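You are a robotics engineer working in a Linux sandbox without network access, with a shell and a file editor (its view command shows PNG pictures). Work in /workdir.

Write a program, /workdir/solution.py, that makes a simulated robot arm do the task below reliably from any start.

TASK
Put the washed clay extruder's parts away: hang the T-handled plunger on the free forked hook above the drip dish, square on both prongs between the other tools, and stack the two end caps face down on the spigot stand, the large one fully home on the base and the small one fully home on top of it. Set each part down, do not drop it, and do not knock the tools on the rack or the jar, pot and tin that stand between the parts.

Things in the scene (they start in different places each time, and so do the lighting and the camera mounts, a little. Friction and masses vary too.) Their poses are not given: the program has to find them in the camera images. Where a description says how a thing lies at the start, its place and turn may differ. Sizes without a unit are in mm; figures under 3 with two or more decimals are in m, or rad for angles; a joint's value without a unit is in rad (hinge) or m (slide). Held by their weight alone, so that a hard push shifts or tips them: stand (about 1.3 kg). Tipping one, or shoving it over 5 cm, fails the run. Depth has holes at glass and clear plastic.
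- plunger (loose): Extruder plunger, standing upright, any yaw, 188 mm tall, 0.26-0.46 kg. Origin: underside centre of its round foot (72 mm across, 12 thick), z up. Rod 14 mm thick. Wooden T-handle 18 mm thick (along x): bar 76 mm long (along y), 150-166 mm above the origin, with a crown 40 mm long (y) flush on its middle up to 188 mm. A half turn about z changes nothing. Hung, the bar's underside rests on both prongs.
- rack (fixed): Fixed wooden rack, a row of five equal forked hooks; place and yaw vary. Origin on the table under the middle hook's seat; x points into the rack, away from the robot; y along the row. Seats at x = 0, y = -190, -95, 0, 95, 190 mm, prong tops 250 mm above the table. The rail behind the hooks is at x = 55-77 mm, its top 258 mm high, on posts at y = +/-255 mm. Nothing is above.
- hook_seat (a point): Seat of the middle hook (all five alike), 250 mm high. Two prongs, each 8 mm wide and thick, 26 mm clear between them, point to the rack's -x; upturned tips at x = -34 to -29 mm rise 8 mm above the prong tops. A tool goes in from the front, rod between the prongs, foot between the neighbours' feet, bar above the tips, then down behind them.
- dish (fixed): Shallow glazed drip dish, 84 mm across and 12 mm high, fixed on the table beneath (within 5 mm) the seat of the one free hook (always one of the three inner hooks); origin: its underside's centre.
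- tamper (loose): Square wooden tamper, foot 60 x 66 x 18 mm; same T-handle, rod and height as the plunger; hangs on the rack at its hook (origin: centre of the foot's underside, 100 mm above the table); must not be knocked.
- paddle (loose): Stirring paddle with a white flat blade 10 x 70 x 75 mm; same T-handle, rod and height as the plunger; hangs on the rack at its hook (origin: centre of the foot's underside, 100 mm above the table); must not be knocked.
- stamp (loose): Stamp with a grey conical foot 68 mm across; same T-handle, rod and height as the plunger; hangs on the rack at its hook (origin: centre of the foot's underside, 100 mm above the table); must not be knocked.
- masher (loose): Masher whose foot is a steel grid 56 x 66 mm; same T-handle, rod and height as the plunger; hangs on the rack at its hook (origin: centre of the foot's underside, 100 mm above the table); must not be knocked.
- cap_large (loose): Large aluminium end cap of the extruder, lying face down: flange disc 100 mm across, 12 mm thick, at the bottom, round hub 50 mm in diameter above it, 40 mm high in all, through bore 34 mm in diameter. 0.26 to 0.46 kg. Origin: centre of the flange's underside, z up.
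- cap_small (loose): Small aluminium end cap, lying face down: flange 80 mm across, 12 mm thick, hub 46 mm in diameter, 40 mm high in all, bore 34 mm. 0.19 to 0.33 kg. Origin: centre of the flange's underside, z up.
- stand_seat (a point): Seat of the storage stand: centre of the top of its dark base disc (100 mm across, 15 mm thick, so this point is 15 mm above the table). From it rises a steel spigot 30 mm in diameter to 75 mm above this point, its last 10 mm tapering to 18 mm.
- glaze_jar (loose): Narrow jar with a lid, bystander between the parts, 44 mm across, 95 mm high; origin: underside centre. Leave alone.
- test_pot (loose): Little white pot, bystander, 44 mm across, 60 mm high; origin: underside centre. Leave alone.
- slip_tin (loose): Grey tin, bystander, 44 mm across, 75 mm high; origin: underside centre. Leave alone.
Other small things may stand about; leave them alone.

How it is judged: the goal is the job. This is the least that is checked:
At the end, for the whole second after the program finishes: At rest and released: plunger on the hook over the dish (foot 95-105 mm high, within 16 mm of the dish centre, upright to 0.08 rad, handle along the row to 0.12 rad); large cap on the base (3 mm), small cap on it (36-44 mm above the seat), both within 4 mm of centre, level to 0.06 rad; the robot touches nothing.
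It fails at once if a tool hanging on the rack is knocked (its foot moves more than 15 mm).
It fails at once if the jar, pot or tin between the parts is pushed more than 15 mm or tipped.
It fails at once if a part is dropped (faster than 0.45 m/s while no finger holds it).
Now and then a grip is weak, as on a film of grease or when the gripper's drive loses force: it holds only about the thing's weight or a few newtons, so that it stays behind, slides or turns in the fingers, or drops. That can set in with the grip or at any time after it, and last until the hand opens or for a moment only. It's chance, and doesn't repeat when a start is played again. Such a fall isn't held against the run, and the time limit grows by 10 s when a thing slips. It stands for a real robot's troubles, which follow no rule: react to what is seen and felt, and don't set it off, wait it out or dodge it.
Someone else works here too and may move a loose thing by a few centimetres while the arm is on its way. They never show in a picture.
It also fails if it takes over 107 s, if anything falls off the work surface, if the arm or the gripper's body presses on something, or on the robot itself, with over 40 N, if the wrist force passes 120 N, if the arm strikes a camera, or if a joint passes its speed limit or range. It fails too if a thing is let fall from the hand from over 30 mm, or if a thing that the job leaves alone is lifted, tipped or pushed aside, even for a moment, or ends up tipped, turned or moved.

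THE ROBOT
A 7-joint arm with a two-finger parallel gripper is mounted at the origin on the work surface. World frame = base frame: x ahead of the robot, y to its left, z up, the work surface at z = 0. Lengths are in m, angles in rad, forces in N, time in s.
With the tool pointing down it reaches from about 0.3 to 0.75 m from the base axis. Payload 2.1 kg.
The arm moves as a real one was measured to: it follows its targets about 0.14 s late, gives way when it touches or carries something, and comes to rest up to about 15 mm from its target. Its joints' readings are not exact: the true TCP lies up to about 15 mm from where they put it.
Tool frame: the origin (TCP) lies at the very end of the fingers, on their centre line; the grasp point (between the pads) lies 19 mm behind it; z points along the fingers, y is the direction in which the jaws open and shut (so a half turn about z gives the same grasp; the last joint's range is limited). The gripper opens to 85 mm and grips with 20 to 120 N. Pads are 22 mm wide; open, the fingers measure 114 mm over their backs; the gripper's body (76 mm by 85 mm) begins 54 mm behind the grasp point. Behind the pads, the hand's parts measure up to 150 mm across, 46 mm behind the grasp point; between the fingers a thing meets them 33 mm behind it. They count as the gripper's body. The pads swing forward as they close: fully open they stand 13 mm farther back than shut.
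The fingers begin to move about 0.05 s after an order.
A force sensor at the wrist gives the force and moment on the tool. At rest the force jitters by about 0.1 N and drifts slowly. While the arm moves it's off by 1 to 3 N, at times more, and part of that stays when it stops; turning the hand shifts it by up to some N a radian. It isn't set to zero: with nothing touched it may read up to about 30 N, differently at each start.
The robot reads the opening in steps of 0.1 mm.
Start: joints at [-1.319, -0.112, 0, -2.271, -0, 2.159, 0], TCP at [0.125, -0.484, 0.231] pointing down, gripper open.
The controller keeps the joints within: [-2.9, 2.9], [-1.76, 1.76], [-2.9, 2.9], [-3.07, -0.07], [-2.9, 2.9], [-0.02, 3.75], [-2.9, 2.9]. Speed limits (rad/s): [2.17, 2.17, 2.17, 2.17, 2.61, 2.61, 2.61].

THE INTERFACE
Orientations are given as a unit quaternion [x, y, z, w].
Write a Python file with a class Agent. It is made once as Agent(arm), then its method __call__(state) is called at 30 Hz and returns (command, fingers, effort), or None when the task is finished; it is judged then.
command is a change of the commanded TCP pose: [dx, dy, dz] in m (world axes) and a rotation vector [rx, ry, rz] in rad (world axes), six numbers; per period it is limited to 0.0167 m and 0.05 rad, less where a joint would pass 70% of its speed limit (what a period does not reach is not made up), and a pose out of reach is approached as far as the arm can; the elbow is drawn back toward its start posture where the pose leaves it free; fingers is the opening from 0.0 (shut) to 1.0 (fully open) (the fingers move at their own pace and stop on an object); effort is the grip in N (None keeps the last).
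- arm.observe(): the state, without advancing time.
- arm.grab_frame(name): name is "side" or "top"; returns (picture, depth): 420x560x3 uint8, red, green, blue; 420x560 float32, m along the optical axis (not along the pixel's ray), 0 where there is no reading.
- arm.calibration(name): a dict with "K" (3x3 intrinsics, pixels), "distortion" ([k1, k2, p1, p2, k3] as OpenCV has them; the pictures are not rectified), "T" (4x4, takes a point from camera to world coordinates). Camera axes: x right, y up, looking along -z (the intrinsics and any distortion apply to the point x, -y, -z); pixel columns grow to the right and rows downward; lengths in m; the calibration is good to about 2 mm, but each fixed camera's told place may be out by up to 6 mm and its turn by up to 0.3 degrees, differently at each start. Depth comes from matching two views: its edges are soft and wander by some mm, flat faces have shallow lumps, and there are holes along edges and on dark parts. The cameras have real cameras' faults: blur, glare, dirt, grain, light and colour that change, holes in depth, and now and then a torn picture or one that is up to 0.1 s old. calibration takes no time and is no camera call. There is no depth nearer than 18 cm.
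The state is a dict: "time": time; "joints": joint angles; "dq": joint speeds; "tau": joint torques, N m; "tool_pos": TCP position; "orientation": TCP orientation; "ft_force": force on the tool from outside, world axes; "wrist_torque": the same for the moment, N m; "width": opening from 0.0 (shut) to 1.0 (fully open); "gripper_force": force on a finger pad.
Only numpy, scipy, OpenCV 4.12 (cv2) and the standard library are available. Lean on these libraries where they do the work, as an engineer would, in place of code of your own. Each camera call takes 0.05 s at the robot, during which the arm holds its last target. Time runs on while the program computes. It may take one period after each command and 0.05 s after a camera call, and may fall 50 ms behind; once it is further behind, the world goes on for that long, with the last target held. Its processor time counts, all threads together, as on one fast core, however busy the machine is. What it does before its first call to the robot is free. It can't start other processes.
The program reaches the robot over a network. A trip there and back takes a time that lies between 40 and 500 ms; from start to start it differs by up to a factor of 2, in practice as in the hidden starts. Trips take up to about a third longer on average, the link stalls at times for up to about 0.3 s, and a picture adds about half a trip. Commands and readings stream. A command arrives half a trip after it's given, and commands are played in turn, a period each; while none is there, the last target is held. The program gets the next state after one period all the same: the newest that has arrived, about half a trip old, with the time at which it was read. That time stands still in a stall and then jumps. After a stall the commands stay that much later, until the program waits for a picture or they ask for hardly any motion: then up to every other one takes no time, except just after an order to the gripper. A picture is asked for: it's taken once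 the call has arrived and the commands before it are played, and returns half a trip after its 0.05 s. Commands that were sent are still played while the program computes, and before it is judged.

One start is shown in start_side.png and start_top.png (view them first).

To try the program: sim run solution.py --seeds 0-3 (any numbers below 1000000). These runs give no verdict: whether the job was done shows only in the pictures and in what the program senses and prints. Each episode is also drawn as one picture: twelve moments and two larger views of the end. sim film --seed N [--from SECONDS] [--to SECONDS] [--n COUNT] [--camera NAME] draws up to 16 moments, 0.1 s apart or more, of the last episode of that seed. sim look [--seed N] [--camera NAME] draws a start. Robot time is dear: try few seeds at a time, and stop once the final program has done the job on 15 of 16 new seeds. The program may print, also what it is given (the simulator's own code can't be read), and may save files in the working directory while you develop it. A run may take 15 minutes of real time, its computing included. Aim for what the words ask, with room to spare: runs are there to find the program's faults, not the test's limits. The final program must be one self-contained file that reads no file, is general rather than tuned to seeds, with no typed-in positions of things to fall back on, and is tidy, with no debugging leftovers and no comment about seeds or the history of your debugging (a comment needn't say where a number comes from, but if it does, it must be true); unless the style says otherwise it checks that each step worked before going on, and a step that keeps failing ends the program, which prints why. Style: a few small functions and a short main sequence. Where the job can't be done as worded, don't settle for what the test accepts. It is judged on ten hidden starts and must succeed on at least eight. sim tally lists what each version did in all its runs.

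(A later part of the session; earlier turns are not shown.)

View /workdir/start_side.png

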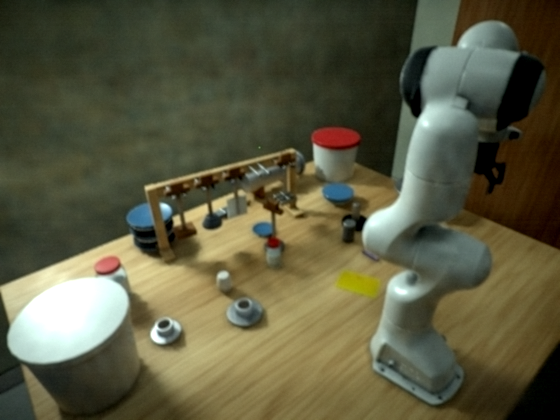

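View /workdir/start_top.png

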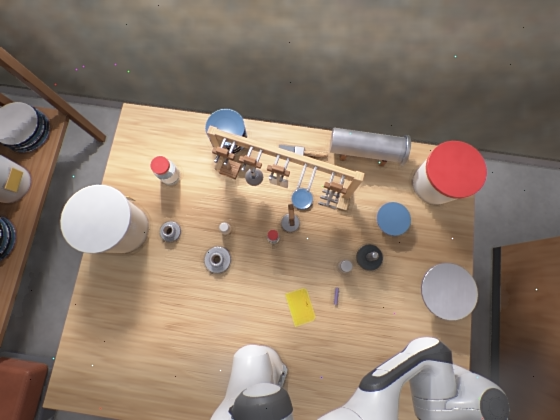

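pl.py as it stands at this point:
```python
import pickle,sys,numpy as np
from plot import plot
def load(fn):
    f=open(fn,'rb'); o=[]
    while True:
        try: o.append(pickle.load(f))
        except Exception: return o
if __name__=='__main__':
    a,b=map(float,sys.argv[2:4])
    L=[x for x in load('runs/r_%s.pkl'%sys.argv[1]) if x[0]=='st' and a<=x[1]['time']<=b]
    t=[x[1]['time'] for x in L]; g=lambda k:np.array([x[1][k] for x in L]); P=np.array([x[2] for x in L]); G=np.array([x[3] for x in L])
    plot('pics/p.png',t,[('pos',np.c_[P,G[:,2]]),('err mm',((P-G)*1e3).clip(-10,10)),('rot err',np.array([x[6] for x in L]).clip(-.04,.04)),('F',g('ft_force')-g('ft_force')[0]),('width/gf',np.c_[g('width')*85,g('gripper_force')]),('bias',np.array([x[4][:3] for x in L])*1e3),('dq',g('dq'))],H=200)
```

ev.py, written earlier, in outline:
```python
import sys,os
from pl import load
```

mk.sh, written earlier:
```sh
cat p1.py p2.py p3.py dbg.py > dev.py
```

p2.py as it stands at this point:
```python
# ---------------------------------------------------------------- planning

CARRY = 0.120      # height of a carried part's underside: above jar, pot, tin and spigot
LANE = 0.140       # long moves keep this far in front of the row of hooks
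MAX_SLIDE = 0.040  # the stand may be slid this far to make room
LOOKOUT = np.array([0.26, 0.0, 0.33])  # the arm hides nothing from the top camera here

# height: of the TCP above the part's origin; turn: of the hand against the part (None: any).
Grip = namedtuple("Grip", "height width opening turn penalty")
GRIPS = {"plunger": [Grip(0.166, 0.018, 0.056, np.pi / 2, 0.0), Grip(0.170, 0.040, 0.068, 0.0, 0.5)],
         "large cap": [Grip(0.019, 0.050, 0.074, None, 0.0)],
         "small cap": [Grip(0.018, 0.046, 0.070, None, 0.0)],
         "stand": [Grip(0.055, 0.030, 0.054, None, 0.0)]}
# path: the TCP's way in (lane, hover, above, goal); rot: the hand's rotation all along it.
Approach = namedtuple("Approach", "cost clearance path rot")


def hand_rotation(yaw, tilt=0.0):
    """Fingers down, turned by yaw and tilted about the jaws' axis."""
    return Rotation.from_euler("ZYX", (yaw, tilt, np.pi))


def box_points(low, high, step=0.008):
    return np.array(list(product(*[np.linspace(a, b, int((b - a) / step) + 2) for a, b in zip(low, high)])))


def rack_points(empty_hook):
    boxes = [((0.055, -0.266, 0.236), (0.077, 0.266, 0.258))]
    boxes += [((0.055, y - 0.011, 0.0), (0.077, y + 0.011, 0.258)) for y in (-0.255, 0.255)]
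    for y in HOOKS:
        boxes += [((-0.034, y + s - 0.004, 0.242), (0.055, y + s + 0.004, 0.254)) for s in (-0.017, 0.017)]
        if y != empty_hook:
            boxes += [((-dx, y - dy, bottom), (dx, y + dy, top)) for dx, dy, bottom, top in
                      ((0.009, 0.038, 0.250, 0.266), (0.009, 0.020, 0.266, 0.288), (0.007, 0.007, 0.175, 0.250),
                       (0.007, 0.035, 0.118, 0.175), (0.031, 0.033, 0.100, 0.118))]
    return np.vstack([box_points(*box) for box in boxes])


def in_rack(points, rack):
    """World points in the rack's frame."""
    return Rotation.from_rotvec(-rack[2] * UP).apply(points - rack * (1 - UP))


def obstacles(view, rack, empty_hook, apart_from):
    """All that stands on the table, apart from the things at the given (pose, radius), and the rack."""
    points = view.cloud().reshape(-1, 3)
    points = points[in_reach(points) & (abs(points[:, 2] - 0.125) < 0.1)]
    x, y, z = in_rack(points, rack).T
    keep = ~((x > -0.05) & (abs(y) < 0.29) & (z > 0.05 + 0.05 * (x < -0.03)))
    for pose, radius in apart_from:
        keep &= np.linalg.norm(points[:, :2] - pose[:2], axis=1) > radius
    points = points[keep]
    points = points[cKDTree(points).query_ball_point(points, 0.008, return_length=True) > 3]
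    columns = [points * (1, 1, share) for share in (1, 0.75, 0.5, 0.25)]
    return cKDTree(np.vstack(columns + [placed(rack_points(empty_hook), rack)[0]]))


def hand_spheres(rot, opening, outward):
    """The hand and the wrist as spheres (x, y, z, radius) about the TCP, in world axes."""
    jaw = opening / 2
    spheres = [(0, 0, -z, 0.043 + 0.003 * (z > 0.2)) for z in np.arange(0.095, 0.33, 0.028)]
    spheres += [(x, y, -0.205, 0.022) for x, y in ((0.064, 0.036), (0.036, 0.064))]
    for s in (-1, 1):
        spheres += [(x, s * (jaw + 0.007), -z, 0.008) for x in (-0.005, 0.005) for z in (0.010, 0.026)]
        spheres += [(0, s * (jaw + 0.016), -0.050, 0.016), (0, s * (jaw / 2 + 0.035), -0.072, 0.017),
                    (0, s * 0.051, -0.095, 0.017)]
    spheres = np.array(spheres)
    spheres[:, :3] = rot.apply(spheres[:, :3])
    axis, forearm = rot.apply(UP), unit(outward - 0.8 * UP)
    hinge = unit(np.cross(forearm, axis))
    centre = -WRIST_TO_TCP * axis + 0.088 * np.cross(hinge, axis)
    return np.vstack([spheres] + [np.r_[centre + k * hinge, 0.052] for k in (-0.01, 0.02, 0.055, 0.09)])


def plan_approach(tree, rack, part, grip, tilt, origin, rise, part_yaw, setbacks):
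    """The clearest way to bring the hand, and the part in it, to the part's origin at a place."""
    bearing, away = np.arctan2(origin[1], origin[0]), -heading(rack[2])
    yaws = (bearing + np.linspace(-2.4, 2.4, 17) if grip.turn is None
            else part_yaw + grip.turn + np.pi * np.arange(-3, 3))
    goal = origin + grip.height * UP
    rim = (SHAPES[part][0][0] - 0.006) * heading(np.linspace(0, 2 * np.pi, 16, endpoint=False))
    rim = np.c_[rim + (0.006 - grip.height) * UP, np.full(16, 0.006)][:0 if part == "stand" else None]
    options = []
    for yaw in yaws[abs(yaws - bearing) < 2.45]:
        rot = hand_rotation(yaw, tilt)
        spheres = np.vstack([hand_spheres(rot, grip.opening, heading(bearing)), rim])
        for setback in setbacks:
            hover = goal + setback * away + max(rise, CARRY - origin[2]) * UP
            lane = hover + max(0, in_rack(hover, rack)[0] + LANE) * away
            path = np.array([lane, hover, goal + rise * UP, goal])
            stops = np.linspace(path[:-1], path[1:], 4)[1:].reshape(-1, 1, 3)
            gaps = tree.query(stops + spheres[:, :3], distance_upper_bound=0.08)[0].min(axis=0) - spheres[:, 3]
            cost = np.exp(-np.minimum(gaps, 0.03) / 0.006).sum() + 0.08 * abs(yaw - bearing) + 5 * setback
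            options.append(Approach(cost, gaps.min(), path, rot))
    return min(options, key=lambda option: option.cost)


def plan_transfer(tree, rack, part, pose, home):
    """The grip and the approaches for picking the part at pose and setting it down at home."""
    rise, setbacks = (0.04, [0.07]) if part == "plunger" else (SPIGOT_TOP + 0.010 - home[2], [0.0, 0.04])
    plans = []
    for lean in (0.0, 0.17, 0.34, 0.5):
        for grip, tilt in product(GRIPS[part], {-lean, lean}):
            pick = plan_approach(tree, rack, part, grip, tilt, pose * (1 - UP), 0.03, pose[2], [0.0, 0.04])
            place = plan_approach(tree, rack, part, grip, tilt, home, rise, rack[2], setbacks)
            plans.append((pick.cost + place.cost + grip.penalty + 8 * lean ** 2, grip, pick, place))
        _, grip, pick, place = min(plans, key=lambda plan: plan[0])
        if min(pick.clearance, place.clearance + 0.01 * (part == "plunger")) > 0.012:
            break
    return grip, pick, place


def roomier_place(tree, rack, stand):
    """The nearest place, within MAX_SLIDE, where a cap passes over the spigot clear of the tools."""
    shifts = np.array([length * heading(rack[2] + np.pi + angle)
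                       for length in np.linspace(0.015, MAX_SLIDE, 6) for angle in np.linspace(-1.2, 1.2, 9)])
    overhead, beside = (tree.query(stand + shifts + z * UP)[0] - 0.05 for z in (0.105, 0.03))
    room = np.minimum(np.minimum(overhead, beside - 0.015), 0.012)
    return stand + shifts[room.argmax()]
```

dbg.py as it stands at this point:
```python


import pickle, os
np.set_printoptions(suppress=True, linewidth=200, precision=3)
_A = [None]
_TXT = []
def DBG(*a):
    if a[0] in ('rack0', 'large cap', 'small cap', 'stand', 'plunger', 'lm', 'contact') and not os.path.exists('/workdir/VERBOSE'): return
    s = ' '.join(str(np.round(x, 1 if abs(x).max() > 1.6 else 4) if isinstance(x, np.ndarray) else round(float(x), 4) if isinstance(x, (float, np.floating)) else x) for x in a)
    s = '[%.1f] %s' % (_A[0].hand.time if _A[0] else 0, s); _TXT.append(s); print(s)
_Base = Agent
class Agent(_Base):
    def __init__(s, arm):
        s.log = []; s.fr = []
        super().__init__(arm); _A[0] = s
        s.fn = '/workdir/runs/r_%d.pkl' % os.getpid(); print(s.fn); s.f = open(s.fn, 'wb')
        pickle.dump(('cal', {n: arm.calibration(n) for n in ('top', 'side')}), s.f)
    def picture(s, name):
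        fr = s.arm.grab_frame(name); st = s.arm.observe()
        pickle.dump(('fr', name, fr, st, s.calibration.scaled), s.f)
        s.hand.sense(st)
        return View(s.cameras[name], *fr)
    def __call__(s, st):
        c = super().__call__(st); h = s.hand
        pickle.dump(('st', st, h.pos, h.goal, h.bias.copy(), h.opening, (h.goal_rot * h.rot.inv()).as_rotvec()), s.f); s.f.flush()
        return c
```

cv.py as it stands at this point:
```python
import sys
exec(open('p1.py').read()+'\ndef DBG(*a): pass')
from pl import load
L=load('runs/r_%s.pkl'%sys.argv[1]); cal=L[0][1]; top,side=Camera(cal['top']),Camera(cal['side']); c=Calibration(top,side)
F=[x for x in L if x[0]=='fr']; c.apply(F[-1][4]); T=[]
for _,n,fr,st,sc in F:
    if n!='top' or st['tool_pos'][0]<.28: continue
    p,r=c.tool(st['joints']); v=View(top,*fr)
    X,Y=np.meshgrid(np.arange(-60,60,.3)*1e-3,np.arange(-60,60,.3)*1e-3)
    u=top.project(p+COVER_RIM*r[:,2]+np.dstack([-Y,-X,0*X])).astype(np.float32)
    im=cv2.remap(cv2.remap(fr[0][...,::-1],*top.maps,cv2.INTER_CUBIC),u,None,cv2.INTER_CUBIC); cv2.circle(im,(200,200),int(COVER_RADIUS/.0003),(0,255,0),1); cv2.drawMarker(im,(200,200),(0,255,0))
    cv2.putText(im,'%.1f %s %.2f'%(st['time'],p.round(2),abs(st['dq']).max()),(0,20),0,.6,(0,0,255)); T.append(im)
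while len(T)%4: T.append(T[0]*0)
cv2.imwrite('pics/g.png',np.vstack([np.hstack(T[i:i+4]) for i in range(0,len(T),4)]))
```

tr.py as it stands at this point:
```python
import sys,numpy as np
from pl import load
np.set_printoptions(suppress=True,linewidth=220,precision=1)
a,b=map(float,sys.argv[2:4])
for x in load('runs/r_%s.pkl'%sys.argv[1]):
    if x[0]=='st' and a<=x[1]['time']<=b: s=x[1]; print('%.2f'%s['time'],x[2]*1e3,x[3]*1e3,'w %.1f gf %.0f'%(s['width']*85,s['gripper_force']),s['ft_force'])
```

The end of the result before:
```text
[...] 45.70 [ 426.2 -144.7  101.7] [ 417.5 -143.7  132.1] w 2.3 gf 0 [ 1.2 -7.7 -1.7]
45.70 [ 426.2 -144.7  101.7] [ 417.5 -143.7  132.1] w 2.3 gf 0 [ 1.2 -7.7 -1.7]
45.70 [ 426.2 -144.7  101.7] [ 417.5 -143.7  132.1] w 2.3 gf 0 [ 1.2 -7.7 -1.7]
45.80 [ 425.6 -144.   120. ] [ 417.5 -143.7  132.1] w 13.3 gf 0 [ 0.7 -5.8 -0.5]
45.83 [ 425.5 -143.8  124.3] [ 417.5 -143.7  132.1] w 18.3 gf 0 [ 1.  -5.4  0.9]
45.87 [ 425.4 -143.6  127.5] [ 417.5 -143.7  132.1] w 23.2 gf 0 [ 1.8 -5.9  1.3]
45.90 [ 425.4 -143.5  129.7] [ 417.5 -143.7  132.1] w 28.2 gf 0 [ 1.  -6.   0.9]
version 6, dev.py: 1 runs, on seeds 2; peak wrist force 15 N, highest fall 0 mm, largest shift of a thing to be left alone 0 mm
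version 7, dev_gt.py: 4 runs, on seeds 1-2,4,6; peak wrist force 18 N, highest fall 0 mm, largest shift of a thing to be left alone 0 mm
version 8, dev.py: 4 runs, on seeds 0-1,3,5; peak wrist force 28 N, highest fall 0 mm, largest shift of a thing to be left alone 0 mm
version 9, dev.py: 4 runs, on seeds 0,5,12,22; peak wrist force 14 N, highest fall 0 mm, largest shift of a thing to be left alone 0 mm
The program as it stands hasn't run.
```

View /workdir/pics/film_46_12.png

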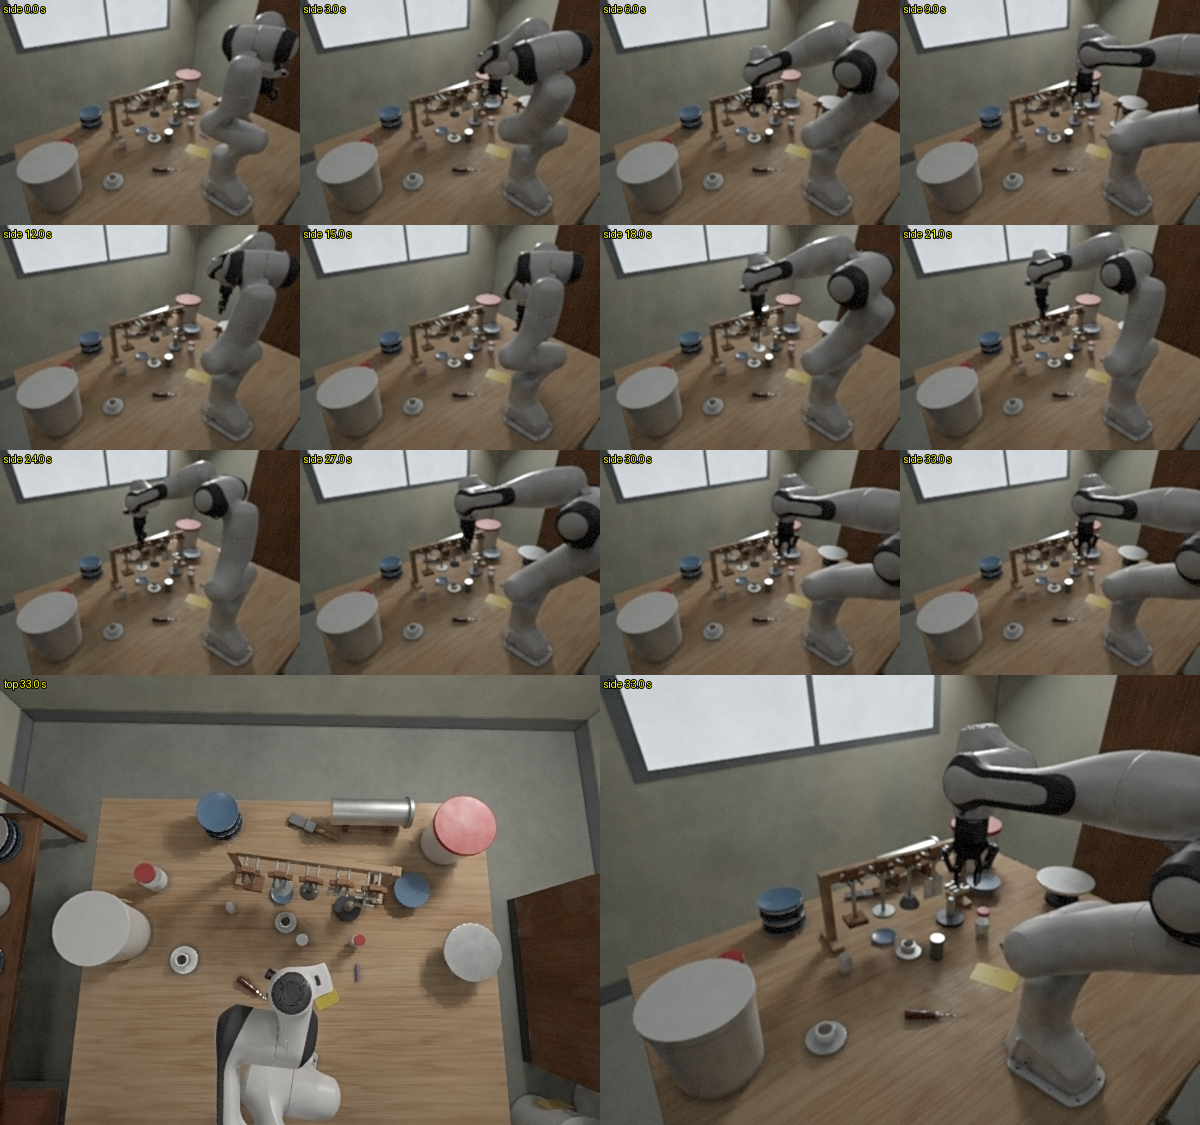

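```bash
cd /workdir; python3 - <<'E'
s=open('p2.py').read()
s=s.replace('''    centre = -WRIST_TO_TCP * axis + 0.088 * np.cross(hinge, axis)
    return np.vstack([spheres] + [np.r_[centre + k * hinge, 0.052] for k in (-0.01, 0.02, 0.055, 0.09)])
''','''    wrist = -WRIST_TO_TCP * axis + 0.088 * np.cross(hinge, axis)
    return np.vstack([spheres] + [np.r_[wrist + k * hinge, 0.052] for k in (-0.01, 0.02, 0.055, 0.09)]), wrist
''').replace('''about the TCP, in world axes."""''','''about the TCP, and the wrist's centre."""''')
s=s.replace('''        spheres = np.vstack([hand_spheres(rot, grip.opening, heading(bearing)), rim])
''','''        spheres, wrist = hand_spheres(rot, grip.opening, heading(bearing))
        spheres = np.vstack([spheres, rim])
''')
s=s.replace('''            options.append(''','''            folded = np.linalg.norm(path + wrist - LINKS[0][1] * UP, axis=1).min() < 0.23  # the elbow's limit
            cost += 20 * folded
            options.append(''')
open('p2.py','w').write(s)
s=open('dbg.py').read()
s=s.replace("        c = super().__call__(st); h = s.hand\n","""        c = super().__call__(st); h = s.hand
        weak = bool(h.holding) and st['gripper_force'] < 45
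        if weak != getattr(s, 'weak', False): DBG('WEAK', weak, h.pos, st['gripper_force'])
        s.weak = weak
""").replace("'lm', 'contact')","'lm', 'contact', 'cover', 'cal') or (a[0] == 'grip' and len(a) == 3)").replace("if a[0] in (","if (a[0] in (").replace(" and not os.path",") and not os.path")
open('dbg.py','w').write(s)
E
sh mk.sh; sim run dev.py --seeds 7,9,11,16,24,28,29,30 > o.txt; grep -v -E 'drawn|crown' o.txt
```

```text
seed 7: ran (68.54 s, 1.36 s of it while the program computed)
  peaks (forces smoothed over 0.04 s; joint_speed as a share of its limit): {'wrist_N': 11.3, 'joint_speed': 0.72}
  printed:
    /workdir/runs/r_8334.pkl
    [9.4] plan plunger [ 0.531 -0.008  0.591] [0.614 0.136 0.1  ] 0.04 [ 0.591 -0.5  ] [-0.109 -0.5  ] 0.0059 0.0113
    [13.4] side plunger [-5.   3.1] 0.4525 0.4528 0.0
    [14.8] side plunger [-5.   3.1] 0.4616 0.4619 0.0
    [15.4] grip 0.0382 [1.5 0.8 3.6] [ 0.2 -0.2  2. ]
    [25.6] rest True [4.7 1.7 0.5] 0.0382
    [29.7] plan large cap [0.429 0.372 0.   ] [ 0.39  -0.28   0.015] 0.05 [0.714 0.   ] [-0.623  0.   ] 0.0362 0.0346
    [33.4] side large cap [4.3 1.9] 0.5652 0.565 0.0938
    [35.1] grip 0.0473 [ 1.4 -1.4 -1.7] [-0.626  0.223 -0.469]
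    [41.1] side stand [2.4 1.4] 0.3722 0.3729 0.3438
    [44.6] rest True [0.027 0.172 0.504] 0.0473
    [48.3] stack [ 0.002 -0.001  0.   ] 0.5656 0.0266
    [48.3] plan small cap [0.487 0.205 0.   ] [ 0.392 -0.281  0.055] 0.046 [-0.501  0.   ] [-0.622  0.   ] 0.0363 0.0464
    [52.0] side small cap [0.  3.1] 0.4815 0.4824 0.2188
    [53.7] grip 0.0433 [ 2.9 -3.2 -1.4] [-2.8 -1.5 10. ]
    [54.6] WEAK True [0.489 0.204 0.071] 30.9695
    [54.7] WEAK False [0.489 0.205 0.101] 77.1295
    [59.9] side loaded stand [0.703 1.172] 0.3425 0.3427 0.4375
    [63.8] rest True [-0.4 -0.1  4. ] 0.0428
    [67.2] stack [0. 0. 0.] 0.5258 0.0584
    All three parts are put away.
seed 9: ran (71.58 s, 1.6 s of it while the program computed)
  peaks (forces smoothed over 0.04 s; joint_speed as a share of its limit): {'wrist_N': 11.33, 'joint_speed': 0.62}; upsets: ['plunger was moved 22 mm at 12.8 s']
  printed:
    /workdir/runs/r_8337.pkl
    [8.6] plan plunger [ 0.497  0.129 -1.083] [ 0.592 -0.066  0.1  ] 0.018 [ 0.488 -0.17 ] [-1.462 -0.17 ] 0.0153 0.014
    [12.1] side plunger [ 0.703 -0.703] 0.4409 0.4408 0.0
    [13.5] side plunger [-18.1 -10. ] 0.2391 0.4648 0.0312
    13 s, plunger: the plunger has been moved.
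    [17.8] plan plunger [ 0.477  0.118 -1.063] [ 0.592 -0.066  0.1  ] 0.018 [0.508 0.   ] [-1.462  0.   ] 0.021 0.0154
    [21.3] side plunger [1.172 0.703] 0.4645 0.4649 0.0
    [22.7] side plunger [1.172 0.703] 0.4655 0.4659 0.0
    [23.3] grip 0.0164 [-0.477  0.331 -0.15 ] [-0.6  0.6  2.6]
    [23.7] WEAK True [0.477 0.119 0.166] 31.7448
    [23.8] WEAK False [0.477 0.119 0.172] 60.2801
    [32.2] rest True [4.6 0.4 6.1] 0.016
    [36.2] plan large cap [ 0.451 -0.222  0.   ] [ 0.384 -0.409  0.015] 0.05 [-0.458  0.   ] [-0.817  0.   ] 0.0534 0.0594
    [39.7] side large cap [ 2.  -0.7] 0.4103 0.4091 0.0
    [41.4] grip 0.0477 [0.543 0.769 1.224] [-2.1  0.9  7.7]
    [45.5] side stand [-5.7 10.7] 0.3062 0.3094 0.5938
    [48.8] rest True [0.014 1.007 0.354] 0.0477
    [52.5] stack [0.001 0.002 0.   ] 0.5537 0.0282
    [52.5] plan small cap [0.368 0.331 0.   ] [ 0.385 -0.407  0.055] 0.046 [0.733 0.   ] [-0.814  0.   ] 0.0546 inf
    [55.9] side small cap [1.9 0. ] 0.5077 0.5081 0.0938
    [57.6] grip 0.0431 [ 1.015 -1.033  0.355] [-0.205  0.136  1.14 ]
    [63.6] side loaded stand [ 8.7 -1.2] 0.2842 0.2847 0.5625
    [66.7] rest True [-0.251  0.256 -0.297] 0.0431
    [70.2] stack [ 0.001 -0.002  0.   ] 0.5273 0.0604
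    All three parts are put away.
seed 11: ran (68.61 s, 1.77 s of it while the program computed)
  peaks (forces smoothed over 0.04 s; joint_speed as a share of its limit): {'wrist_N': 9.29, 'joint_speed': 0.63}
  printed:
    /workdir/runs/r_8338.pkl
    [9.7] plan plunger [ 0.434  0.207 -1.121] [0.603 0.037 0.1  ] 0.018 [0.45 0.  ] [1.383 0.   ] 0.0377 0.0154
    [12.8] side plunger [ 3.1 -0.7] 0.455 0.4554 0.0
    [14.3] side plunger [ 3.8 -1.9] 0.4502 0.4504 0.0312
    [14.9] grip 0.0165 [-0.531  0.454  0.019] [ 0.2 -0.5  1.8]
    [22.8] rest True [4.8 0.5 1.1] 0.0165
    28 s, large cap: cannot see the large cap.
    [28.8] stack [0.001 0.003 0.   ] 0.4715 0.014
    [28.8] plan large cap [ 0.399 -0.354  0.   ] [ 0.49  -0.072  0.015] 0.05 [-0.726 -0.17 ] [-0.447 -0.17 ] 0.0487 0.0136
    [33.0] side large cap [27.  46.9] 0.256 0.2864 0.375
    [34.6] grip 0.0477 [0.652 0.443 0.792] [-1.9  0.7  4. ]
    [40.8] side stand [-5.   7.6] 0.4622 0.4636 0.1875
    [44.1] rest True [-0.109  0.106 -0.302] 0.0477
    [47.7] stack [ 0.003 -0.002  0.   ] 0.2452 0.0266
    48 s, small cap: cannot see the small cap.
    [48.6] stack [0.    0.001 0.   ] 0.4025 0.0285
    [48.6] plan small cap [0.555 0.277 0.   ] [ 0.493 -0.074  0.055] 0.046 [ 0.463 -0.17 ] [-0.449 -0.17 ] 0.042 0.02
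    [52.9] side small cap [ 2.  -1.9] 0.4357 0.4362 0.125
    [54.8] grip 0.0438 [ 0.99  -0.411  1.318] [-0.3 -1.2  3.2]
    [61.1] side loaded stand [-5.   4.3] 0.4433 0.4435 0.2188
    [63.8] rest True [-1.1  1.7 -0.2] 0.0438
    [67.2] stack [-0.001  0.001  0.   ] 0.3842 0.0583
    All three parts are put away.
seed 16: ran (65.58 s, 1.62 s of it while the program computed)
  peaks (forces smoothed over 0.04 s; joint_speed as a share of its limit): {'wrist_N': 8.85, 'joint_speed': 0.64}; upsets: ['plunger was moved 20 mm at 4.3 s']
  printed:
    /workdir/runs/r_8342.pkl
    [10.1] plan plunger [0.479 0.013 0.309] [0.549 0.066 0.1  ] 0.04 [ 0.309 -0.17 ] [-0.059 -0.17 ] 0.0097 0.0126
    [14.1] side plunger [ 3.8 -3.1] 0.5785 0.5786 0.0
    [15.4] side plunger [ 3.8 -3.1] 0.5799 0.5798 0.0
    [16.1] grip 0.038 [1.6 0.4 2.4] [ 0.579 -0.086  0.021]
    [24.6] rest True [5.7 1.  1. ] 0.038
    [28.3] plan large cap [ 0.542 -0.296  0.   ] [0.366 0.248 0.015] 0.05 [-1.1   0.17] [0.595 0.17 ] 0.0226 0.04
    [32.5] side large cap [ 4.3 -6.2] 0.3825 0.3834 0.0
    [34.2] grip 0.048 [-0.335  1.496 -0.319] [-1.5  0.4  2.7]
    [40.3] side stand [ 0.    -0.703] 0.4547 0.4548 0.1875
    [43.6] rest True [ 0.353 -0.271 -0.11 ] 0.048
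    [47.1] stack [-0.001 -0.     0.   ] 0.5267 0.0275
    [47.1] plan small cap [ 0.446 -0.202  0.   ] [0.366 0.248 0.055] 0.046 [-0.126  0.   ] [0.595 0.   ] 0.0355 0.0529
    [51.0] side small cap [ 6.9 -5. ] 0.4452 0.4497 0.0625
    [52.9] grip 0.0439 [0.492 1.306 1.289] [ 0.48  -0.571 -0.353]
    [58.4] side loaded stand [-1.172 -0.703] 0.5181 0.5183 0.0938
    [61.2] rest True [-0.409 -0.287 -0.316] 0.0439
    [64.2] stack [0. 0. 0.] 0.4794 0.0589
    All three parts are put away.
seed 24: ran (63.63 s, 1.57 s of it while the program computed)
  peaks (forces smoothed over 0.04 s; joint_speed as a share of its limit): {'wrist_N': 10.78, 'joint_speed': 0.69}; upsets: ['plunger was moved 35 mm at 2.2 s']
  printed:
    /workdir/runs/r_12841.pkl
    [8.7] plan plunger [ 0.364 -0.282 -0.24 ] [ 0.59  -0.125  0.1  ] 0.018 [-1.8  0. ] [-1.571  0.   ] 0.0706 0.0154
    [12.0] side plunger [2.6 0. ] 0.2328 0.233 0.2812
    [13.3] side plunger [ 3.8 -0.7] 0.2283 0.2284 0.4062
    [13.9] grip 0.0164 [0.526 0.436 0.692] [ 0.355 -0.663  1.125]
    [20.8] rest True [ 4.  -0.8  1. ] 0.0164
    [25.1] plan large cap [0.52  0.004 0.   ] [0.547 0.311 0.015] 0.05 [ 0.009 -0.34 ] [ 0.517 -0.34 ] 0.019 0.0304
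    [29.0] side large cap [ 6.9 -1.2] 0.3633 0.3673 0.0625
    [31.5] grip 0.0473 [ 0.447 -0.602  1.029] [-1.3  0.   3.1]
    [38.2] side stand [-1.172  1.172] 0.4428 0.4427 0.0938
    [41.4] rest True [0.3 0.4 2.6] 0.0466
    [45.5] stack [0.004 0.001 0.   ] 0.5725 0.0282
    [45.5] plan small cap [0.387 0.182 0.   ] [0.551 0.312 0.055] 0.046 [0.439 0.   ] [0.516 0.   ] 0.0497 0.0399
    [48.6] side small cap [ 6.2 -4.3] 0.4281 0.4288 0.125
    [50.9] grip 0.0438 [-0.742  0.004 -0.934] [-1.3 -0.4  2.3]
    [55.7] side loaded stand [16.9 -5. ] 0.4402 0.4553 0.125
    [56.7] WEAK True [0.551 0.313 0.097] 44.6017
    [57.3] WEAK False [0.552 0.313 0.092] 45.484
    [58.6] rest True [ 0.3 -0.3  3.2] 0.0436
    [62.2] stack [0.    0.003 0.   ] 0.5464 0.0628
    All three parts are put away.
seed 28: ran (66.8 s, 1.18 s of it while the program computed)
  peaks (forces smoothed over 0.04 s; joint_speed as a share of its limit): {'wrist_N': 9.21, 'joint_speed': 0.68}
  printed:
    /workdir/runs/r_13297.pkl
    [8.9] plan plunger [ 0.491  0.437 -1.384] [0.687 0.143 0.1  ] 0.018 [0.186 0.   ] [1.386 0.   ] 0.0188 0.0154
    [12.9] side plunger [ 2.4 -0.7] 0.48 0.4798 0.0
    [14.2] side plunger [ 2.4 -0.7] 0.4805 0.4802 0.0
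    [15.9] grip 0.0165 [-0.691 -1.33  -0.144] [-0.46   0.492  0.813]
    [24.0] rest True [4.6 2.2 0.6] 0.0165
    [29.1] plan large cap [ 0.529 -0.075  0.   ] [0.477 0.107 0.015] 0.05 [-0.74  0.  ] [0.221 0.   ] 0.0278 0.043
    [33.0] side large cap [-13.1  23.8] 0.3465 0.3517 0.0
    [34.8] grip 0.0469 [-0.713 -0.057  0.556] [ 0.332  0.252 -0.947]
    [39.6] side stand [-0.703  0.703] 0.4159 0.4158 0.0625
    [44.0] rest True [ 1.308 -0.207  0.03 ] 0.0469
    [47.2] stack [0.004 0.001 0.   ] 0.5569 0.0277
    [47.2] plan small cap [ 0.566 -0.402  0.   ] [0.48  0.108 0.055] 0.046 [-0.618  0.   ] [0.222 0.   ] 0.0347 0.0567
    [51.7] side small cap [-1.9  1.2] 0.3087 0.3084 0.0
    [53.4] grip 0.0431 [ 0.098  0.79  -1.022] [-0.267  0.335 -0.945]
    [59.1] side loaded stand [-3.8 -2.6] 0.3953 0.3956 0.0938
    [62.5] rest True [-1.238 -0.781 -0.341] 0.0431
    [65.4] stack [0.003 0.    0.   ] 0.4942 0.0593
    All three parts are put away.
seed 29: ran (74.7 s, 2.21 s of it while the program computed)
  peaks (forces smoothed over 0.04 s; joint_speed as a share of its limit): {'wrist_N': 10.49, 'joint_speed': 0.64}
  printed:
    /workdir/runs/r_13513.pkl
    [8.6] plan plunger [ 0.436 -0.318 -0.619] [0.632 0.097 0.1  ] 0.018 [-2.2  0. ] [1.48 0.  ] 0.0326 0.0154
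    [12.6] side plunger [-6.9  5. ] 0.3322 0.3338 0.0
    [13.9] side plunger [-6.9  5.7] 0.3249 0.3261 0.0
    [14.5] grip 0.0164 [-0.441  1.315 -0.101] [ 0.1 -0.3  2. ]
    [14.6] WEAK True [ 0.436 -0.316  0.166] 24.7786
    15 s, plunger: the part slipped out of the fingers.
    [15.2] WEAK False [ 0.44  -0.319  0.203] 0.0
    [18.6] plan plunger [ 0.432 -0.316 -0.628] [0.632 0.097 0.1  ] 0.018 [-2.2  0. ] [1.48 0.  ] 0.0364 0.0154
    [22.4] side plunger [-4.3  4.3] 0.3373 0.3371 0.0312
    [23.7] side plunger [-5.   5.7] 0.338 0.3379 0.0
    [24.3] grip 0.0164 [ 0.171  0.584 -0.229] [-0.1  0.5  1.9]
    [34.4] rest True [4.3 0.8 0.8] 0.0164
    [39.5] plan large cap [0.518 0.069 0.   ] [0.51  0.316 0.015] 0.05 [-0.768  0.   ] [0.555 0.   ] 0.0282 0.0532
    [43.7] side large cap [2.6 0. ] 0.3503 0.3503 0.0
    [45.3] grip 0.0469 [ 0.17  -0.72   0.605] [-0.4  0.4  3.8]
    [50.2] side stand [0.    1.172] 0.3987 0.3989 0.0938
    [53.7] rest True [ 0.409 -0.1    0.564] 0.0469
    [57.4] stack [0.001 0.002 0.   ] 0.5115 0.0313
    [57.4] plan small cap [ 0.416 -0.099  0.   ] [0.511 0.318 0.055] 0.046 [-0.234  0.   ] [0.557 0.   ] 0.0243 inf
    [60.3] side small cap [ 3.7 -2.6] 0.3043 0.3043 0.0312
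    [62.2] grip 0.043 [-0.23   0.775  1.347] [-0.149 -0.724  0.599]
    [67.1] side loaded stand [16.2 -8.1] 0.4363 0.4347 0.1562
    [69.9] rest True [ 0.648 -0.451  0.141] 0.043
    [73.3] stack [0.    0.001 0.   ] 0.4999 0.0618
    All three parts are put away.
seed 30: ran (91.83 s, 2.25 s of it while the program computed)
  peaks (forces smoothed over 0.04 s; joint_speed as a share of its limit): {'wrist_N': 11.64, 'joint_speed': 0.64}
  printed:
    /workdir/runs/r_13641.pkl
    [9.9] plan plunger [ 0.416  0.342 -0.372] [ 0.552 -0.027  0.1  ] 0.018 [1.199 0.   ] [-1.532  0.   ] inf 0.0154
    [14.3] side plunger [ 3.  -1.9] 0.4335 0.4332 0.0
    [15.7] side plunger [ 3.  -1.9] 0.4291 0.4287 0.0
    [17.4] grip 0.0165 [-0.563 -0.543 -0.062] [ 0.117  0.52  -0.481]
    [27.9] rest True [ 5.  -0.1  1.3] 0.0165
    [32.2] plan large cap [ 0.438 -0.175  0.   ] [0.405 0.147 0.015] 0.05 [-0.38  0.  ] [0.048 0.   ] 0.023 0.0202
    [36.3] side large cap [ 3.8 -5.7] 0.5161 0.5156 0.0
    [38.5] grip 0.0473 [0.425 1.586 1.379] [-0.6  0.5  3.2]
    [38.6] WEAK True [ 0.438 -0.173  0.02 ] 23.141
    40 s, large cap: the part slipped out of the fingers.
    [39.5] WEAK False [ 0.446 -0.176  0.085] 0.0
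    [42.8] stack [-0.001 -0.001  0.   ] 0.5077 0.0149
    [42.8] plan large cap [ 0.439 -0.174  0.   ] [0.404 0.147 0.015] 0.05 [-0.378  0.   ] [0.049 0.   ] 0.0214 0.0204
    [46.9] side large cap [ 3.1 -6.2] 0.505 0.5054 0.0
    [48.7] grip 0.047 [-0.692  0.76   0.054] [-1.4  0.4  2.3]
    [48.9] WEAK True [ 0.439 -0.174  0.019] 21.0956
    50 s, large cap: the part slipped out of the fingers.
    [49.6] WEAK False [ 0.443 -0.174  0.049] 0.0
    [52.7] stack [-0.001 -0.001  0.   ] 0.5054 0.0158
    [52.7] plan large cap [ 0.44  -0.174  0.   ] [0.404 0.147 0.015] 0.05 [-0.676  0.   ] [0.049 0.   ] 0.037 0.0234
    [56.6] side large cap [ 2.4 -5.7] 0.531 0.5318 0.0
    [58.6] grip 0.0478 [-0.565 -0.025  1.466] [-1.3  1.2  6.4]
    [64.0] side stand [-2.6  0. ] 0.4073 0.4075 0.0625
    [68.0] rest True [-1.091 -0.493 -0.323] 0.0478
    [71.4] stack [0.003 0.    0.   ] 0.5323 0.0297
    [71.4] plan small cap [ 0.461 -0.41   0.   ] [0.407 0.147 0.055] 0.046 [-0.728  0.   ] [0.047 0.   ] 0.0492 0.0293
    [76.0] side small cap [ 5.  -7.6] 0.4283 0.4337 0.0
    [77.7] grip 0.0431 [ 1.27  -0.196 -0.674] [-1.7  1.2  5.5]
    [84.0] side loaded stand [-4.3 -0.7] 0.4948 0.4952 0.125
    [87.5] rest True [-1.044  0.003 -0.761] 0.0431
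    [90.4] stack [-0.001 -0.003  0.   ] 0.4943 0.0568
    All three parts are put away.
8 run
```

```bash
cd /workdir; cat > fin.py <<'E'
import sys,re
exec(open('p1.py').read()+'\ndef DBG(*a): pass')
from pl import load
np.set_printoptions(suppress=True,linewidth=220,precision=1)
txt=open(sys.argv[1]).read(); T=[]
for seed,id in re.findall(r'seed (\d+): (?:ran|stopped).*?r_(\d+)\.pkl',txt,re.S):
    L=[x for x in load('runs/r_%s.pkl'%id) if x[0]!='st']; cal=L[0][1]; top,side=Camera(cal['top']),Camera(cal['side']); c=Calibration(top,side)
    F=[x for x in L if x[0]=='fr' and x[1]=='top']; c.apply(F[-1][4]); v0,v=View(top,*F[0][2]),View(top,*F[-1][2])
    rack,fy=find_rack(v0); seat=placed(np.array([[0,fy,0]]),rack)[0,0]; dish=v0.fit_round('dish',seat)[0]
    p,s=v.fit(handle_outline()+.1*UP,seat+rack[2]*UP,(.016,.012,.16),count=9)
    print(seed,'from dish',(p-dish)[:2]*1e3,'from seat',(p-seat)[:2]*1e3,'yaw %.3f score %.2f'%(p[2]-rack[2],s))
    T.append(cv2.resize(F[-1][2][0][130:290,150:420,::-1],None,fx=2.3,fy=2.3,interpolation=cv2.INTER_CUBIC)); cv2.putText(T[-1],seed,(5,20),0,.7,(0,0,255),2)
    if seed in sys.argv: T+=[cv2.resize(x[2][0][130:290,150:420,::-1],None,fx=2.3,fy=2.3,interpolation=cv2.INTER_CUBIC) for x in F if x[3]['tool_pos'][0]<.3 and x[3]['time']>20][:4]
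while len(T)%3: T.append(T[0]*0)
cv2.imwrite('pics/g.png',np.vstack([np.hstack(T[i:i+3]) for i in range(0,len(T),3)]))
E
OMP_NUM_THREADS=1 python3 fin.py o.txt 11
OMP_NUM_THREADS=1 python3 - <<'E'
import ev,numpy as np
ev.Calibration.add_gripper=lambda *a:None
for i in (19625,19623,19624,19626): print(np.round(ev.ev(i,True,False),1))
E
```

View /workdir/pics/g.png

```text
7 from dish [ 0.2 -1.2] from seat [ 1.1 -1.5] yaw -0.111 score 0.41
9 from dish [4.3 0.4] from seat [-0.6  0.6] yaw -0.021 score 0.49
11 from dish [0.  4.2] from seat [0. 4.] yaw -0.020 score 0.17
16 from dish [3.5 2.3] from seat [2.5 2.6] yaw 0.036 score 0.47
24 from dish [ 0.1 -0.5] from seat [-0.4 -0.3] yaw 0.002 score 0.48
28 from dish [1. 2.] from seat [-0.2  2.3] yaw -0.015 score 0.49
29 from dish [-6.2  1.7] from seat [-3.1  1. ] yaw 0.011 score 0.46
30 from dish [-0.6 -1.3] from seat [-0.6 -0.3] yaw -0.015 score 0.42
[ 0.8  1.8 -2.6  2.   0.7  0.5]
[-1.6 -1.5 -2.1 -1.7 -1.7 -0.3]
[-2.9  2.7  0.4  2.   1.4  0.3]
[-2.1  0.5 -0.5 -0.8  1.6  0.3]
```

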